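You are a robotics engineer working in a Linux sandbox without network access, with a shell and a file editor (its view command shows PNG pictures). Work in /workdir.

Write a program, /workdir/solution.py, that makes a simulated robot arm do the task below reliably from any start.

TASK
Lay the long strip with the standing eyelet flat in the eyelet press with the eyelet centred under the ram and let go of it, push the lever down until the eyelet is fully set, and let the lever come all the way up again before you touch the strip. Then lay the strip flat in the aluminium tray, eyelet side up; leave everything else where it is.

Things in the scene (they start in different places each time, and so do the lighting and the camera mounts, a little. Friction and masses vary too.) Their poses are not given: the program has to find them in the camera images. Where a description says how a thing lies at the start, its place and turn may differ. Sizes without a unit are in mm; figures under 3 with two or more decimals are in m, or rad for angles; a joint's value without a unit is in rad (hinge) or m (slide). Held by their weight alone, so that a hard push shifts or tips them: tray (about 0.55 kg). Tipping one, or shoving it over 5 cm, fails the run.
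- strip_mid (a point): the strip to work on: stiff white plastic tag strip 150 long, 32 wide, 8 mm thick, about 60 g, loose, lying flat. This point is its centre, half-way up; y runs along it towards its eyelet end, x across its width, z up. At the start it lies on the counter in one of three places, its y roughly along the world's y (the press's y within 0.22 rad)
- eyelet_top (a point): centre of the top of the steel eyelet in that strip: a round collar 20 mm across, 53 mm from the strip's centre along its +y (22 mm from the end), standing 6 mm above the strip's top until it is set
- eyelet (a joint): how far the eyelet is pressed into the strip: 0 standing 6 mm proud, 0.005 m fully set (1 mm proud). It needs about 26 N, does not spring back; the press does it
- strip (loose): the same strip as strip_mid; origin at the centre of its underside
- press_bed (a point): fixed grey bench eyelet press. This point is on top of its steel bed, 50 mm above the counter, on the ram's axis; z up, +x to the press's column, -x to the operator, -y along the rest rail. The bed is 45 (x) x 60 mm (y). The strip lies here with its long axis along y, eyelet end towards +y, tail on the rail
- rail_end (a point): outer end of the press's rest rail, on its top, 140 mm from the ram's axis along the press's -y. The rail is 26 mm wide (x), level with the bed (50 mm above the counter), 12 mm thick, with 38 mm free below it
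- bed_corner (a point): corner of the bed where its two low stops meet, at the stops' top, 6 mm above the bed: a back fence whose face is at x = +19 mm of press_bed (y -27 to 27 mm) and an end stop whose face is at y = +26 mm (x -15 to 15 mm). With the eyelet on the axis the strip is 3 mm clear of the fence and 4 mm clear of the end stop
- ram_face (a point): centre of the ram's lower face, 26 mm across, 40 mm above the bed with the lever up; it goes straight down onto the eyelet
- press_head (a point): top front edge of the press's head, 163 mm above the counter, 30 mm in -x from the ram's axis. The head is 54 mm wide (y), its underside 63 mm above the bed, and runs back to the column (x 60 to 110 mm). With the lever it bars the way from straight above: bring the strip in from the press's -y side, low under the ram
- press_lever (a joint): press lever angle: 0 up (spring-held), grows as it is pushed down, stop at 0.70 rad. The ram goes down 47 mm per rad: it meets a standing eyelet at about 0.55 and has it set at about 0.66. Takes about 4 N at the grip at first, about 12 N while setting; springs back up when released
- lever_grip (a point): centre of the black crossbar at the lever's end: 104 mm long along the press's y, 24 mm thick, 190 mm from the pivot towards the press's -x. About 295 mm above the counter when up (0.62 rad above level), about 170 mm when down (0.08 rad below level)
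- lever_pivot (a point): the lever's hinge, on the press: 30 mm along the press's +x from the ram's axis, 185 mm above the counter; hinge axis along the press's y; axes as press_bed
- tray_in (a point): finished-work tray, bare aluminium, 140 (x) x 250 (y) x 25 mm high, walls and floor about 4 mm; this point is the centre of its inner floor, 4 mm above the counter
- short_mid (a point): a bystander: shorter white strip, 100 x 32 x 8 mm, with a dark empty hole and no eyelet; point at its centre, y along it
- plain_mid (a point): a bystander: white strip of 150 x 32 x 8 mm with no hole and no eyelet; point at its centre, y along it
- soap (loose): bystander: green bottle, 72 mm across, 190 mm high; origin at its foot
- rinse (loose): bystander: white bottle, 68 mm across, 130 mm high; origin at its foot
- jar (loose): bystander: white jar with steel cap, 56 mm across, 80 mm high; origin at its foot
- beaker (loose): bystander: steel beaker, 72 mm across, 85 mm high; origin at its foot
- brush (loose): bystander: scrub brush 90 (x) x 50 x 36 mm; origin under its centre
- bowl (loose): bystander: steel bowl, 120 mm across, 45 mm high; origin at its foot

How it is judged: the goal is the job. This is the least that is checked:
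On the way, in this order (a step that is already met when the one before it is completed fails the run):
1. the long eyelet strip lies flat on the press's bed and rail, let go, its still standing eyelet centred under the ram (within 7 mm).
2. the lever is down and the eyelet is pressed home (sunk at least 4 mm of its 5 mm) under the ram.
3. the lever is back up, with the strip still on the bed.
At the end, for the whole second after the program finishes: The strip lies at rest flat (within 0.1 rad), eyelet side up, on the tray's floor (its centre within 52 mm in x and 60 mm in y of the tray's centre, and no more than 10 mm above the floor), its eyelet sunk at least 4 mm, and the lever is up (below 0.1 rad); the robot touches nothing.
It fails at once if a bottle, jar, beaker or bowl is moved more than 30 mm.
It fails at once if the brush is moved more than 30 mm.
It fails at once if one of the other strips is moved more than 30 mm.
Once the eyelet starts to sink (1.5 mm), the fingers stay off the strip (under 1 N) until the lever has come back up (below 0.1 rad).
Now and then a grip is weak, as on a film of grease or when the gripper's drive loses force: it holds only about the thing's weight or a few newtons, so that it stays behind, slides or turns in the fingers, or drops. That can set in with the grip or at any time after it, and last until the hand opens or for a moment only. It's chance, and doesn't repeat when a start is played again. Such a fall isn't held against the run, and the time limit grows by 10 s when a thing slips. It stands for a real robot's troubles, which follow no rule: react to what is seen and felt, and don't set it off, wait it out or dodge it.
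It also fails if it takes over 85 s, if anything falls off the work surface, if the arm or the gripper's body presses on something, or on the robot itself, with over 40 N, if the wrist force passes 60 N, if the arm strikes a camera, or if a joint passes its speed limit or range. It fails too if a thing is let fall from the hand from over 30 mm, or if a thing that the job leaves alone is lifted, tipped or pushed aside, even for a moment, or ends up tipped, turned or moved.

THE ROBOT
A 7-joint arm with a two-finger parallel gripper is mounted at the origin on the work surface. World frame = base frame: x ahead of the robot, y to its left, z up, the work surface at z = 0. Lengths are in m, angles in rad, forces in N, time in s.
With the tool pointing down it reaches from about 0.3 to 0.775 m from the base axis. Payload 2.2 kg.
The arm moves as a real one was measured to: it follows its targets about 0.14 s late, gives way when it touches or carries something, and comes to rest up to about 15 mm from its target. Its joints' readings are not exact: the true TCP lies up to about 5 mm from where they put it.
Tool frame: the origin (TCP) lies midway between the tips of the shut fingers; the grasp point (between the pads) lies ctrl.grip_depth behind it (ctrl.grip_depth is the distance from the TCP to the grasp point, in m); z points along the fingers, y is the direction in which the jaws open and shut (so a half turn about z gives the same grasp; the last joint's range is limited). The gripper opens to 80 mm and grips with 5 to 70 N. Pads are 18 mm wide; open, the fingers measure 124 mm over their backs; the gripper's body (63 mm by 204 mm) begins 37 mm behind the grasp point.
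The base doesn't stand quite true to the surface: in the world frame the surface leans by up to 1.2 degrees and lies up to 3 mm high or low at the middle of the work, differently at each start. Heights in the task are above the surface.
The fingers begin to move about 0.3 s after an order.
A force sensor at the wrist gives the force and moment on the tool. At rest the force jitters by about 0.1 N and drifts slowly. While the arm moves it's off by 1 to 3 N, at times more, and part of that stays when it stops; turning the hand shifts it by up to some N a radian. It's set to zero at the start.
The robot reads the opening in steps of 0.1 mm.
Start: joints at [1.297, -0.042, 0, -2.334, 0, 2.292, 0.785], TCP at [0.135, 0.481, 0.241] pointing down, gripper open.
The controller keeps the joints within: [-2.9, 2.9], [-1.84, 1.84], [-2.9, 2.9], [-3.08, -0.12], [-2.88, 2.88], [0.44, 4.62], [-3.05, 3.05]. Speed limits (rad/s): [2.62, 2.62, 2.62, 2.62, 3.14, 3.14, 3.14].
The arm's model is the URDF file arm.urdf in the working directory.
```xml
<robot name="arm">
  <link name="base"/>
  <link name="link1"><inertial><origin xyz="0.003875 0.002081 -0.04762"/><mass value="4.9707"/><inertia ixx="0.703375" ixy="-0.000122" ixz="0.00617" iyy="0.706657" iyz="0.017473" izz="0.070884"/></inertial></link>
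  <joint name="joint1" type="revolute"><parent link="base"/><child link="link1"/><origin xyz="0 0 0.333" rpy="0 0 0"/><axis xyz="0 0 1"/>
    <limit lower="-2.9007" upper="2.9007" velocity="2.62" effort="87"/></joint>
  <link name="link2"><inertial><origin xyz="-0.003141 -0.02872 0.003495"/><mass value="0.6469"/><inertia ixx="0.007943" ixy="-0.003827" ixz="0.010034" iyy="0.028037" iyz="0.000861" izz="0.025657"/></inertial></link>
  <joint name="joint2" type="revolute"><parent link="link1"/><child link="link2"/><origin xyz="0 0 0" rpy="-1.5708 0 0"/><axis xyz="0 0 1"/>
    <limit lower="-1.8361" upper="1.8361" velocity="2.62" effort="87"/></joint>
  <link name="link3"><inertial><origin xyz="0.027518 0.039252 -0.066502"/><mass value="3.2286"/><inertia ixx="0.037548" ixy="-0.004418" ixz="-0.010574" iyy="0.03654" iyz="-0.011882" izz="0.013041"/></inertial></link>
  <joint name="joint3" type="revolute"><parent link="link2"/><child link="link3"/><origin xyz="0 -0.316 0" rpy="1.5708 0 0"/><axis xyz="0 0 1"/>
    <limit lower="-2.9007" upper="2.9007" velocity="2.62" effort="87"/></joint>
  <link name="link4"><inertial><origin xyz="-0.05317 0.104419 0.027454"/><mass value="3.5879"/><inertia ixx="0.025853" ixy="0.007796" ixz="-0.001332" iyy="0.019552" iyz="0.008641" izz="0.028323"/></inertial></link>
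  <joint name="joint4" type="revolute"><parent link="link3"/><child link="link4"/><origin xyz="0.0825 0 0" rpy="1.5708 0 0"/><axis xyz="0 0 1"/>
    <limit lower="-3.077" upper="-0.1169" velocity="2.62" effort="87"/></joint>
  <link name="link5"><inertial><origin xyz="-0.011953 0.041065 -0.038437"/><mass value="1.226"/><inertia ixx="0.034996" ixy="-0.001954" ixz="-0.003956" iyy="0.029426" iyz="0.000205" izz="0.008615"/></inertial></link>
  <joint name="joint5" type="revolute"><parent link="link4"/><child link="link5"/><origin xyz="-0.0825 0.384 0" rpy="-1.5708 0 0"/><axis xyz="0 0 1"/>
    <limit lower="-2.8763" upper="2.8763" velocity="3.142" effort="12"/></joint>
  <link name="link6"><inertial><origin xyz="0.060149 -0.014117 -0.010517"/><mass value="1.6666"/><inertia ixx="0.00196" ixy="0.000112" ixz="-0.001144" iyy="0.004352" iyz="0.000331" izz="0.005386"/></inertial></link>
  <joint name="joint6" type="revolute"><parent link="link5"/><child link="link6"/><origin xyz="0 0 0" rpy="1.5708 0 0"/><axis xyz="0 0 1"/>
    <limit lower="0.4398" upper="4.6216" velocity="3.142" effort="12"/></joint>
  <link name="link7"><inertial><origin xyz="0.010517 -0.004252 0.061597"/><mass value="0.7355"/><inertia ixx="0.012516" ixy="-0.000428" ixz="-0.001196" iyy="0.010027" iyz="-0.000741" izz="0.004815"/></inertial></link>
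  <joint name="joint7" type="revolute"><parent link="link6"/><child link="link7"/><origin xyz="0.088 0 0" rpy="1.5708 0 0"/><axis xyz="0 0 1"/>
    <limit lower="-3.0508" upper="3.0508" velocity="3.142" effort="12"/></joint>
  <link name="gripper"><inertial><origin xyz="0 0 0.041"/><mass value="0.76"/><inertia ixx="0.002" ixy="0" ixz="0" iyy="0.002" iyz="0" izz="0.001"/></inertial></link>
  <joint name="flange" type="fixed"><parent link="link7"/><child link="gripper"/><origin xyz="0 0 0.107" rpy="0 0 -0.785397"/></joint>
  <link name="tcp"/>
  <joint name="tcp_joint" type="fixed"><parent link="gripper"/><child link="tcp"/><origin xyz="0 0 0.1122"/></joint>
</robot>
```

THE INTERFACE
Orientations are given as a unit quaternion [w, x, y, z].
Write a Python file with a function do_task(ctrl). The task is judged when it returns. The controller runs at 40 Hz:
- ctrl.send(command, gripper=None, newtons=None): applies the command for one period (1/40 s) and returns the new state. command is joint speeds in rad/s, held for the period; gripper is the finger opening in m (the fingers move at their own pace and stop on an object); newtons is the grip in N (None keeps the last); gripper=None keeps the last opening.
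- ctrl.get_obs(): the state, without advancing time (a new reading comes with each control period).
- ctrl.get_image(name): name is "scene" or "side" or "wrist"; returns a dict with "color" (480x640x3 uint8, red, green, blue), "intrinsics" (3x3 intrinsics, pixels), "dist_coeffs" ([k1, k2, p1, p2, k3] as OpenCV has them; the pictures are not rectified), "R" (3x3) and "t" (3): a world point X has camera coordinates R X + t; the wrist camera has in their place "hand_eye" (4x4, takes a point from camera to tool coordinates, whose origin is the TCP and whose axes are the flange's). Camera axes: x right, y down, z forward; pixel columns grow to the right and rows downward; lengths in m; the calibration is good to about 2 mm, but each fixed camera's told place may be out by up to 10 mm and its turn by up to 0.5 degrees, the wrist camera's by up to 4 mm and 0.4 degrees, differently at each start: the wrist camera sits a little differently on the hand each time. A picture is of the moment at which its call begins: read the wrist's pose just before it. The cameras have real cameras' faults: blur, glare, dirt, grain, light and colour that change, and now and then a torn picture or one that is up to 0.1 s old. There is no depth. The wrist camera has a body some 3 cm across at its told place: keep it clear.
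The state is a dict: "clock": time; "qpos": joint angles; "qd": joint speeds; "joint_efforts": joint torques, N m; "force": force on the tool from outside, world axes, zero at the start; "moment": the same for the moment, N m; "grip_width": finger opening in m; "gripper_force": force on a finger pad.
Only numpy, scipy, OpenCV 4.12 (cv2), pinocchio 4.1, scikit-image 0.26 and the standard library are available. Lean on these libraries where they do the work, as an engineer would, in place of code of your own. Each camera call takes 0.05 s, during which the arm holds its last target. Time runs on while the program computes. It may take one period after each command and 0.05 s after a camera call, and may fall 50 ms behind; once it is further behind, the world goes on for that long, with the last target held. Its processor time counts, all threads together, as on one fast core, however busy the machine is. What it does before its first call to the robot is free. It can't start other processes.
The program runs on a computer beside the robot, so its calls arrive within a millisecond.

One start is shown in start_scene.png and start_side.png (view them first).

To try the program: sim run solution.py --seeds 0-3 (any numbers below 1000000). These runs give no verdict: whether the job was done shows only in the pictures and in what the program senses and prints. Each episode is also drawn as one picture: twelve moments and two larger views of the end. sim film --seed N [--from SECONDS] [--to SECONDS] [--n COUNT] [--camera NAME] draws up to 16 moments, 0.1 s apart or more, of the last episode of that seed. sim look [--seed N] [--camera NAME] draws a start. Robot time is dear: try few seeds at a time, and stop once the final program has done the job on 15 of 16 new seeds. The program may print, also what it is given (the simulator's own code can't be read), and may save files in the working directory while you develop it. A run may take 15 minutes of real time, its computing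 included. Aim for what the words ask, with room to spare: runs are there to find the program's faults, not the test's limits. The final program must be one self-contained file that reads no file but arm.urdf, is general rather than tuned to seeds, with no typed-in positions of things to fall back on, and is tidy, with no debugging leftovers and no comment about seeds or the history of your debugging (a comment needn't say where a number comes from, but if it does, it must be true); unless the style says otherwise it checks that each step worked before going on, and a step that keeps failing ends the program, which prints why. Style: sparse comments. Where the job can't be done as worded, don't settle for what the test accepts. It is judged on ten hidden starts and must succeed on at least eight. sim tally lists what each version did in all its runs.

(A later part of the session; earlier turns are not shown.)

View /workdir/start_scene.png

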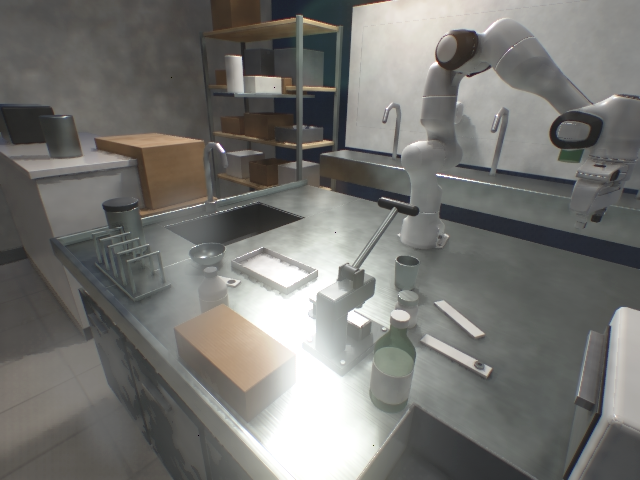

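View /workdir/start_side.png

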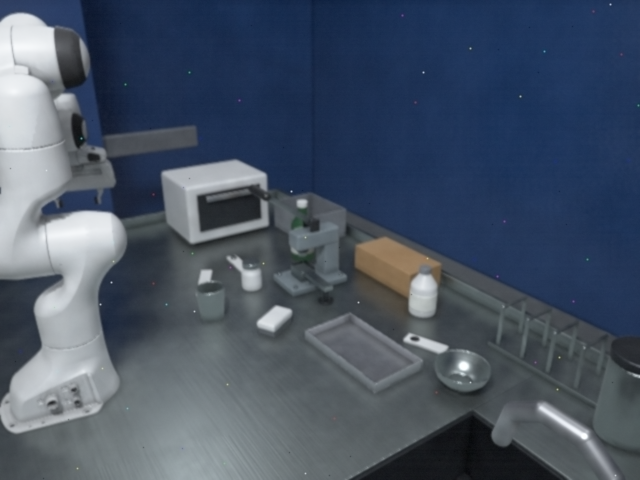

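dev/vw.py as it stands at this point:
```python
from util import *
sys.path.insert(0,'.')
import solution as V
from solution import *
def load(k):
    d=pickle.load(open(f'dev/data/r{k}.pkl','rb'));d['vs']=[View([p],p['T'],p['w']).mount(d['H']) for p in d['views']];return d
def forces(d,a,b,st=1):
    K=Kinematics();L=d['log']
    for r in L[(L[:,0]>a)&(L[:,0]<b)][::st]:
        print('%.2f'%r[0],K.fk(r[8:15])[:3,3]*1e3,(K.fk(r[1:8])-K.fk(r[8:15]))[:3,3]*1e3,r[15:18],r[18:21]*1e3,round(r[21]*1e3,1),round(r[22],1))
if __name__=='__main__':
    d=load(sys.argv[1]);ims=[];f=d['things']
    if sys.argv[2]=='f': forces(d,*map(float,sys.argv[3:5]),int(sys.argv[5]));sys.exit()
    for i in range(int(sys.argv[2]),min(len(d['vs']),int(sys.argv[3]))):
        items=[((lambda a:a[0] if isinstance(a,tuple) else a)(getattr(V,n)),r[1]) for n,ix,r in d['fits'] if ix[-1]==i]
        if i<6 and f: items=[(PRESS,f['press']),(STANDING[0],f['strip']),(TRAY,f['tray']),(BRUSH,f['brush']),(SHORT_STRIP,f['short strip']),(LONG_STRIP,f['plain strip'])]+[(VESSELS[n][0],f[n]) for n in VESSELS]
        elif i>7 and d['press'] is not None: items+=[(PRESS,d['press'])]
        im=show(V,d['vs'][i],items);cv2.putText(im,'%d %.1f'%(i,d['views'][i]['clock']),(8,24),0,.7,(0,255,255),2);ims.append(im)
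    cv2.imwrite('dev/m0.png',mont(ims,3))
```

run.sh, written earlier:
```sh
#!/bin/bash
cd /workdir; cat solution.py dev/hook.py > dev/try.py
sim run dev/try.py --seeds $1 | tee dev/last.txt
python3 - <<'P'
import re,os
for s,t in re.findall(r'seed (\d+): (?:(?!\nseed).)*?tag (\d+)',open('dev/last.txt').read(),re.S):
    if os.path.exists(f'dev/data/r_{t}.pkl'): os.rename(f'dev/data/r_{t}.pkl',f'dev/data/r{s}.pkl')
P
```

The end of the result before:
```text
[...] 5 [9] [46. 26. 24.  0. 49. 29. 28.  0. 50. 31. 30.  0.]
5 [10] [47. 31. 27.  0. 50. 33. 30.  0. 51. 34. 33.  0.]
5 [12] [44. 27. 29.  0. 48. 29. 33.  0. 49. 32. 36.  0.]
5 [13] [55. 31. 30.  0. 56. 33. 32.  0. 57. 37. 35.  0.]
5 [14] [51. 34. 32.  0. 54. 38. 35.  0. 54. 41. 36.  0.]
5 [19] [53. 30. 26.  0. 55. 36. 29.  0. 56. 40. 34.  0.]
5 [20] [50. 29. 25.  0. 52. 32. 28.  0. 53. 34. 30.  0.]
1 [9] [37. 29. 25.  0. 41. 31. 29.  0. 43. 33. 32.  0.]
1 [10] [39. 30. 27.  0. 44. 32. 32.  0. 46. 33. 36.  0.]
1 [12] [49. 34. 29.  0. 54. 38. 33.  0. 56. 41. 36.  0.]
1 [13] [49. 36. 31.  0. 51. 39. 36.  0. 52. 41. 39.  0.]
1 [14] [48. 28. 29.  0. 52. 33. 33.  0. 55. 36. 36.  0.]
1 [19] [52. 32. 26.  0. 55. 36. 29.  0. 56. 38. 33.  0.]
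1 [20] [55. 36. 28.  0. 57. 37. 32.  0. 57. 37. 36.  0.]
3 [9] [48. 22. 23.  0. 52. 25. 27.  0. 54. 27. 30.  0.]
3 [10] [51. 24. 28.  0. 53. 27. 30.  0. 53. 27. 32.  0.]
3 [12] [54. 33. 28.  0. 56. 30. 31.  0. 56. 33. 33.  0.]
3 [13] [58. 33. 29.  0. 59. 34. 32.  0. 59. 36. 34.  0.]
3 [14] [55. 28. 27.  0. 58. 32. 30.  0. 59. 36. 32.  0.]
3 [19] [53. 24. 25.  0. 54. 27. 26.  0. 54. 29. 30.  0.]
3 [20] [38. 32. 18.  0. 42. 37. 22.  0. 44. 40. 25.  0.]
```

```bash
cd /workdir; dev/run.sh 2,6,7,8 | grep -v "\-2[67][0-9]\.[0-9 ] "
```

```text
seed 2: ran (19.81 s, 2.53 s of it while the program computed)
  peaks (forces smoothed over 0.04 s; joint_speed as a share of its limit): {'wrist_N': 5.4, 'joint_speed': 0.57}
  printed:
      7.3 s  found the press at [0.63  0.088], the strip at [0.63  0.281] and the tray at [ 0.365 -0.358]
            fit PRESS [6] 0.39 [ 0.7  2.3 -0.3 -0.1 -0.2  2.4]
            fit PRESS [6, 7] 0.48 [ 0.3  0.6  0.4  4.6 -4.1 -1.7]
     11.3 s  no room to take the strip as the press needs it; moving it to [0.595 0.375]
     11.3 s  pick Grasp(lean=-0.2, offset=-0.04) room 20
                marks 0.43        fit STANDING [8] 0.49 [-0.6 -1.6  2.7 -0.1 -0.  16. ]
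                marks 0.31        hold 9 0.24 [ 0.1  4.1 -0.3 -1.3 -0.1  2.8]
     17.4 s    picked w=31.5
                marks 0.32        hold 10 0.21 [-0.2  1.7  0.1  0.7 -0.   0.6]
     18.4 s  the strip has moved in the fingers
     18.4 s  stopped: no room to lay the strip down
    Traceback (most recent call last):
      File "/workdir/dev/try.py", line 1207, in do_task
        job.run()
        ~~~~~~~^^
      File "/workdir/dev/try.py", line 1162, in run
        self.attempt(self.load, "centre the strip in the press")
        ~~~~~~~~~~~~^^^^^^^^^^^^^^^^^^^^^^^^^^^^^^^^^^^^^^^^^^^^
      File "/workdir/dev/try.py", line 1148, in attempt
        self.recover()
        ~~~~~~~~~~~~^^
      File "/workdir/dev/try.py", line 1134, in recover
        self.set_down()
        ~~~~~~~~~~~~~^^
      File "/workdir/dev/try.py", line 1108, in set_down
        raise Failure("no room to lay the strip down")
    program.Failure: no room to lay the strip down
    
    tag 58398 steps 14.9
seed 6: ran (41.78 s, 3.38 s of it while the program computed)
  peaks (forces smoothed over 0.04 s; joint_speed as a share of its limit): {'wrist_N': 27.08, 'joint_speed': 0.54}
  printed:
      7.3 s  found the press at [0.606 0.01 ], the strip at [0.651 0.234] and the tray at [ 0.473 -0.356]
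            fit PRESS [6] 0.44 [ 1.2  1.7  1.5 -3.5  0.4  5.8]
            fit PRESS [6, 7] 0.45 [ 0.6 -0.   0.5 -1.4 -0.7  0.1]
     11.1 s  pick Grasp(lean=0.35, offset=0.042) room 27
                marks 0.60        fit STANDING [8] 0.57 [1.6 2.5 2.1 0.4 0.1 6.5]
                marks 0.52        hold 9 0.39 [ 0.1 -0.2 -0.4 -0.5 -0.1 -3.3]
     16.8 s    picked w=31.5
                marks 0.46        hold 10 0.3 [ 0.3 -0.1 -0.2 -0.1 -0.  -2.6]
                marks 0.41        hold 11 0.4 [ 0.2 -0.1 -0.2 -0.5 -0.  -3.6]
                marks 0.20        hold 11 0.26 [-0.4 -0.3  0.  -0.  -0.   5.1]
                marks 0.56        fit STANDING [12] 0.51 [-0.7 -0.7 -0.1  0.1 -0.1  2.8]
     24.1 s  strip on the bed, eyelet [-0.8 -1.5] mm from the ram's axis
            fit LEVER [13] 0.5 [ 0.4 -3.3  0.8 -0.  -0.  -1.1]
     34.0 s  lever pushed to 0.680 rad with 25 N
            fit LEVER [14] 0.49 [ 0.1 -3.1 -2.   0.   0.   0.7]
     34.2 s  pick Grasp(lean=0.35, offset=0.042) room 17
                marks 0.63        fit PRESSED [15] 0.52 [ 0.1 -0.1 -0.   0.1 -0.1  1.7]
                marks 0.12        hold 16 0.2 [-0.8 -9.9 -0.  -0.1 -0.1 10.4]
                marks 0.65        hold 16 0.47 [  -0.3   -0.2  -14.9 -349.3    0.5    2.8]
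     39.5 s  the strip has moved in the fingers
     40.5 s  stopped: ran into something
      File "/workdir/dev/try.py", line 1148, in attempt
        self.recover()
        ~~~~~~~~~~~~^^
      File "/workdir/dev/try.py", line 1134, in recover
        self.set_down()
        ~~~~~~~~~~~~~^^
      File "/workdir/dev/try.py", line 1101, in set_down
        self.put(self.strip @ pose((0, -0.015 if self.on_press(self.strip) else 0, 0)), speed=0.04)
        ~~~~~~~~^^^^^^^^^^^^^^^^^^^^^^^^^^^^^^^^^^^^^^^^^^^^^^^^^^^^^^^^^^^^^^^^^^^^^^^^^^^^^^^^^^^
      File "/workdir/dev/try.py", line 998, in put
        arm.move(*by_way_of, raised(tool, doubt), speed=speed)
        ~~~~~~~~^^^^^^^^^^^^^^^^^^^^^^^^^^^^^^^^^^^^^^^^^^^^^^
      File "/workdir/dev/try.py", line 589, in move
        self.follow(self.straight(self.q, *goals), speed, limit=limit)
        ~~~~~~~~~~~^^^^^^^^^^^^^^^^^^^^^^^^^^^^^^^^^^^^^^^^^^^^^^^^^^^
      File "/workdir/dev/try.py", line 584, in follow
        raise Failure("ran into something")
    program.Failure: ran into something
    
    tag 66639 steps 35.4
seed 7: ran (56.16 s, 3.53 s of it while the program computed)
  peaks (forces smoothed over 0.04 s; joint_speed as a share of its limit): {'wrist_N': 26.87, 'joint_speed': 0.64}
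  printed:
      7.3 s  found the press at [0.651 0.009], the strip at [0.38  0.225] and the tray at [ 0.522 -0.305]
            fit PRESS [6] 0.5 [ 0.3  2.1  0.4 -2.9 -0.9 14.8]
            fit PRESS [6, 7] 0.57 [ 0.3  0.5  0.3  3.6 -2.7 -0.4]
     11.1 s  no room to take the strip as the press needs it; moving it to [0.37  0.275]
     11.1 s  pick Grasp(lean=0.2, offset=0.0) room 25
                marks 0.64        fit STANDING [8] 0.61 [0.4 3.3 1.2 0.2 0.1 5.8]
                marks 0.66        hold 9 0.51 [ 0.1  0.5 -0.3 -0.7 -0.2  0.8]
                marks 0.34        hold 9 0.27 [   0.1    4.6   -1.1 -349.8   -1.1   -5.6]
     17.3 s    picked w=31.5
                marks 0.68        hold 10 0.5 [ 0.1  0.5 -0.3 -1.1 -0.2  0.7]
                marks 0.36        hold 10 0.28 [   0.1    4.6   -1.1 -349.8   -1.1   -5.8]
     21.6 s  pick Grasp(lean=0.55, offset=0.022) room 17
                marks 0.69        fit STANDING [11] 0.62 [ 0.   1.2 -0.3  0.   0.  -1. ]
                marks 0.68        hold 12 0.54 [-0.1  0.2 -0.3 -1.3 -0.3  4.3]
     26.5 s    picked w=31.2
                marks 0.69        hold 13 0.52 [-0.1  0.3 -0.4 -2.3 -0.3  3.5]
                marks 0.68        hold 14 0.53 [-0.2  0.2 -0.3 -1.7 -0.2  3.9]
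                marks 0.59        fit STANDING [15] 0.6 [-0.3 -1.2 -0.2 -0.1  0.   1.6]
     34.1 s  strip on the bed, eyelet [-0. -2.] mm from the ram's axis
            fit LEVER [16] 0.53 [ 1.7 -1.8 -0.1  0.   0.  -0.6]
     43.8 s  lever pushed to 0.669 rad with 25 N
            fit LEVER [17] 0.52 [ 1.6 -1.7 -0.9 -0.   0.  -1.4]
     44.1 s  pick Grasp(lean=0.45, offset=0.032) room 14
                marks 0.68        fit PRESSED [18] 0.63 [ 0.  -0.1 -0.   0.3  0.1 -1.6]
                marks 0.75        hold 19 0.6 [ 0.1  1.1 -0.4 -1.8 -0.1 -4.6]
     49.2 s    picked w=31.5
                marks 0.79        hold 20 0.52 [ 0.4  1.2 -0.5 -2.4 -0.   0.3]
                marks 0.70        fit PRESSED [21] 0.62 [-1.   0.2 -0.1  0.7 -0.1 -4.6]
     54.8 s  strip at [-1. 20.] mm from the tray's centre
     54.8 s  done
    tag 33855 steps 49.1
seed 8: ran (56.75 s, 3.82 s of it while the program computed)
  peaks (forces smoothed over 0.04 s; joint_speed as a share of its limit): {'wrist_N': 26.96, 'joint_speed': 0.55}
  printed:
      7.3 s  found the press at [0.58  0.071], the strip at [0.47  0.211] and the tray at [ 0.348 -0.267]
            fit PRESS [6] 0.41 [ 0.7  1.6 -0.3  1.4 -0.6  5.9]
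            fit PRESS [6, 7] 0.47 [ 0.6  0.1  1.9 -1.6  0.6  1.4]
     11.3 s  no room to take the strip as the press needs it; moving it to [0.47  0.325]
     11.3 s  pick Grasp(lean=0, offset=0.0) room 27
                marks 0.50        fit STANDING [8] 0.43 [ 0.   1.1  0.6 -0.7 -0.1 12.8]
                marks 0.44        hold 9 0.32 [ 0.2  0.3 -0.4 -1.8 -0.1  2.6]
                marks 0.23        hold 9 0.21 [-0.3  0.5  0.   0.3 -0.   1.9]
     17.7 s    picked w=31.6
                marks 0.47        hold 10 0.33 [ 0.3  0.4 -0.4 -1.5 -0.2  2.7]
     22.1 s  pick Grasp(lean=0.55, offset=0.022) room 16
                marks 0.58        fit STANDING [11] 0.57 [-0.8  1.6 -1.3 -0.2 -0.1 -1.5]
                marks 0.48        hold 12 0.4 [ 0.1 -0.6 -0.5 -2.7 -0.2 -3.4]
     27.1 s    picked w=31.2
                marks 0.62        hold 13 0.48 [ 0.2 -0.6 -0.5 -3.5 -0.1 -2. ]
                marks 0.55        hold 14 0.46 [ 0.2 -0.7 -0.5 -3.1 -0.1 -2.4]
                marks 0.60        fit STANDING [15] 0.53 [-0.6  0.1  0.1  0.3 -0.1 -3.3]
     34.6 s  strip on the bed, eyelet [-0.6 -0.4] mm from the ram's axis
            fit LEVER [16] 0.52 [ 0.3 -2.4 -2.2  0.  -0.  -1.6]
     44.4 s  lever pushed to 0.665 rad with 26 N
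            fit LEVER [17] 0.5 [ 0.3 -2.3 -2.6  0.  -0.  -1.1]
     44.6 s  pick Grasp(lean=0.45, offset=0.032) room 17
                marks 0.68        fit PRESSED [18] 0.57 [ 0.1 -0.3  0.1  0.5 -0.1  0.4]
                marks 0.73        hold 19 0.57 [ 0.2  0.9 -0.4 -2.5 -0.1 -3.4]
     49.7 s    picked w=31.5
                marks 0.64        hold 20 0.49 [ 0.2  0.7 -0.2 -2.  -0.1 -6.5]
                marks 0.71        fit PRESSED [21] 0.58 [-1.   1.2 -1.8  0.2 -0.  -1.2]
     55.4 s  strip at [-1.  1.] mm from the tray's centre
     55.4 s  done
    tag 51540 steps 49.4
seed 2 drawn, picture: /workdir/pics/film_30_2.png
seed 6 drawn, picture: /workdir/pics/film_30_6.png
seed 7 drawn, picture: /workdir/pics/film_30_7.png
seed 8 drawn, picture: /workdir/pics/film_30_8.png
4 run
```

```bash
cd /workdir; python3 dev/vw.py 6 f 37.6 40.6 3; python3 dev/vw.py 2 8 11; cp dev/m0.png dev/m1.png; python3 dev/vw.py 6 14 17; sim film --seed 6 --from 38.2 --to 40.6 --n 8 --camera wrist
```

View /workdir/dev/m1.png

View /workdir/dev/m0.png

```text
37.61 [603.1 -84.5  55.6] [ 0.2 -0.2  0.3] [-1.3  0.9  2. ] [-504.6  -13.4    3.2] 48.0 0.0
37.68 [603.1 -84.5  55.6] [ 0.2 -0.2  0.3] [-1.5  0.7  2.1] [-518.    12.4    6.2] 48.0 0.0
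37.76 [603.1 -84.5  55.6] [ 0.2 -0.2  0.3] [-1.3  0.7  1.9] [-522.6   14.4    3.7] 48.0 0.0
37.83 [603.1 -84.5  55.6] [ 0.2 -0.2  0.3] [-1.3  0.6  1.7] [-518.4    5.1    7.6] 48.0 0.0
37.91 [603.1 -84.6  55.6] [ 0.2 -0.2  0.3] [-1.4  0.7  1.6] [-512.    15.9    6.9] 48.0 0.0
37.98 [603.1 -84.6  55.6] [ 0.1 -0.1  0.3] [-1.3  0.6  1.8] [-516.1    1.6    3.2] 43.9 0.0
38.06 [603.1 -84.7  55.6] [ 0.1 -0.1  0.3] [-1.3  0.7  1.8] [-520.3    8.7    9.6] 37.2 0.0
38.13 [603.1 -84.7  55.6] [ 0.1 -0.1  0.3] [-1.4  0.9  1.9] [-507.9   42.    26.1] 31.5 40.0
38.21 [603.1 -84.7  55.6] [ 0.1 -0.1  0.3] [-1.3  0.7  1.8] [-516.1   36.1   22.7] 31.5 40.0
38.28 [603.1 -84.7  55.7] [ 0.1 -0.1  0.7] [-0.7  0.8  1.6] [-528.   -31.5  -31.6] 31.5 40.0
38.36 [603.6 -84.8  56.7] [-0.4 -0.1  2.1] [-2.   0.3  0.2] [-574.9   52.8   28.5] 31.7 17.0
38.43 [604.5 -85.7  60.3] [-2.3 -1.1  2.4] [-0.9  0.3  2.2] [-516.6  -70.9  -15.1] 31.7 16.5
38.51 [602.9 -88.2  64.2] [-3.2 -3.2  0.8] [-1.   2.   1.7] [-403.8  -43.5   -6.5] 31.7 16.4
38.58 [599.2 -93.9  65.7] [-3.  -3.8 -0.1] [-1.2  1.5  1.1] [-469.8   -9.6    6.8] 31.7 16.4
38.66 [ 594.7 -101.5   65.6] [-2.1 -2.8  0.2] [-0.8  1.3  1.4] [-527.5   19.2   14.2] 31.7 16.4
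38.73 [ 590.5 -109.2   65.7] [-1.5 -1.7  0.5] [-0.3 -0.3  0.7] [-574.    29.5   13.3] 31.7 16.4
38.81 [ 587.  -116.    66.1] [-1.6 -1.4  0.4] [-1.1  0.8  2.2] [-568.1   19.     3.7] 31.7 16.4
38.88 [ 583.5 -121.9   66.5] [-1.7 -2.2  0.2] [-0.2  0.6  0.9] [-539.8   10.1    8.7] 31.7 16.4
38.96 [ 580.  -127.8   66.8] [-1.7 -2.8  0.2] [-1.6  1.6  0.7] [-515.8  -21.4   12. ] 31.7 16.4
39.03 [ 576.1 -134.4   67.1] [-1.5 -2.6  0.2] [-1.7  2.5  0.1] [-518.2   18.2   19.4] 31.7 16.4
39.11 [ 572.6 -141.1   67.4] [-0.7 -1.1  0.1] [-2.8  0.5  1.6] [-603.6   51.    27.7] 31.7 16.4
39.18 [ 570.5 -145.5   67.4] [-0.   0.8  0.2] [-2.1 -0.7  1.2] [-715.6   91.2   42.3] 31.3 40.0
39.26 [ 570.2 -146.1   67.4] [0.  1.1 0.3] [-1.7  0.9  1.2] [-659.6   52.6   25.4] 31.3 40.0
39.33 [ 570.4 -145.2   67.4] [-0.2  0.2  0.3] [-0.9  1.3  1. ] [-563.7   -0.6    6.7] 31.3 40.0
39.41 [ 570.5 -145.2   67.4] [-0.2  0.1  0.3] [-1.5  0.6  0.8] [-632.    20.8    6. ] 31.3 40.0
39.65 [ 570.5 -145.2   67.4] [-0.2  0.1  0.3] [-1.6  0.5  0.9] [-637.9   24.5   -1.6] 31.3 40.0
39.73 [ 570.5 -145.2   67.4] [0.2 0.7 0.2] [-1.6  0.4  0.8] [-637.7   29.4    4.1] 31.3 40.0
39.80 [ 570.6 -144.4   67.4] [1.1 1.5 0. ] [-1.4  0.3  1.1] [-676.3   28.1   15.8] 31.3 40.0
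39.88 [ 571.4 -142.1   67.5] [ 2.   1.5 -0.3] [-2.5  0.6  0.5] [-651.6   54.    28.2] 31.3 40.0
39.95 [ 573.2 -139.    68. ] [ 2.   0.8 -1.1] [-3.7  0.1  0.6] [-663.9  736.   479.4] 31.3 40.0
40.02 [ 573.8 -136.1   67.4] [ 3.1  0.4 -0.7] [-4.7  0.1  1.7] [-616.8  840.6  521.9] 31.3 40.0
40.10 [ 574.3 -134.1   66.3] [4.4 0.8 0.1] [-7.9 -0.   2.4] [-659.4 1497.   940.4] 31.3 40.1
40.17 [ 574.8 -132.5   65.3] [5.6 1.6 0.9] [-11.9  -0.9   3.8] [-726.4 2202.8 1338. ] 31.3 40.2
40.25 [ 575.1 -132.2   65.1] [7.  3.7 0.9] [-15.9  -4.8   4.1] [-1425.2  3111.9  1779.3] 31.3 40.3
40.33 [ 575.5 -132.    65.2] [7.8 5.2 0.6] [-20.9  -9.1   5.3] [-2215.6  4097.8  2340.5] 31.3 40.5
40.40 [ 575.3 -132.7   65.2] [3.9 0.1 1.1] [-14.3   2.4   2.8] [-117.7 2784.9 1803.9] 31.3 40.5
40.48 [ 575.  -133.    65.6] [ 1.3 -3.6  1.2] [-15.1  -4.2   3.5] [-1013.   2749.4  1669.1] 31.3 40.3
picture: /workdir/pics/part_1_6.png
```

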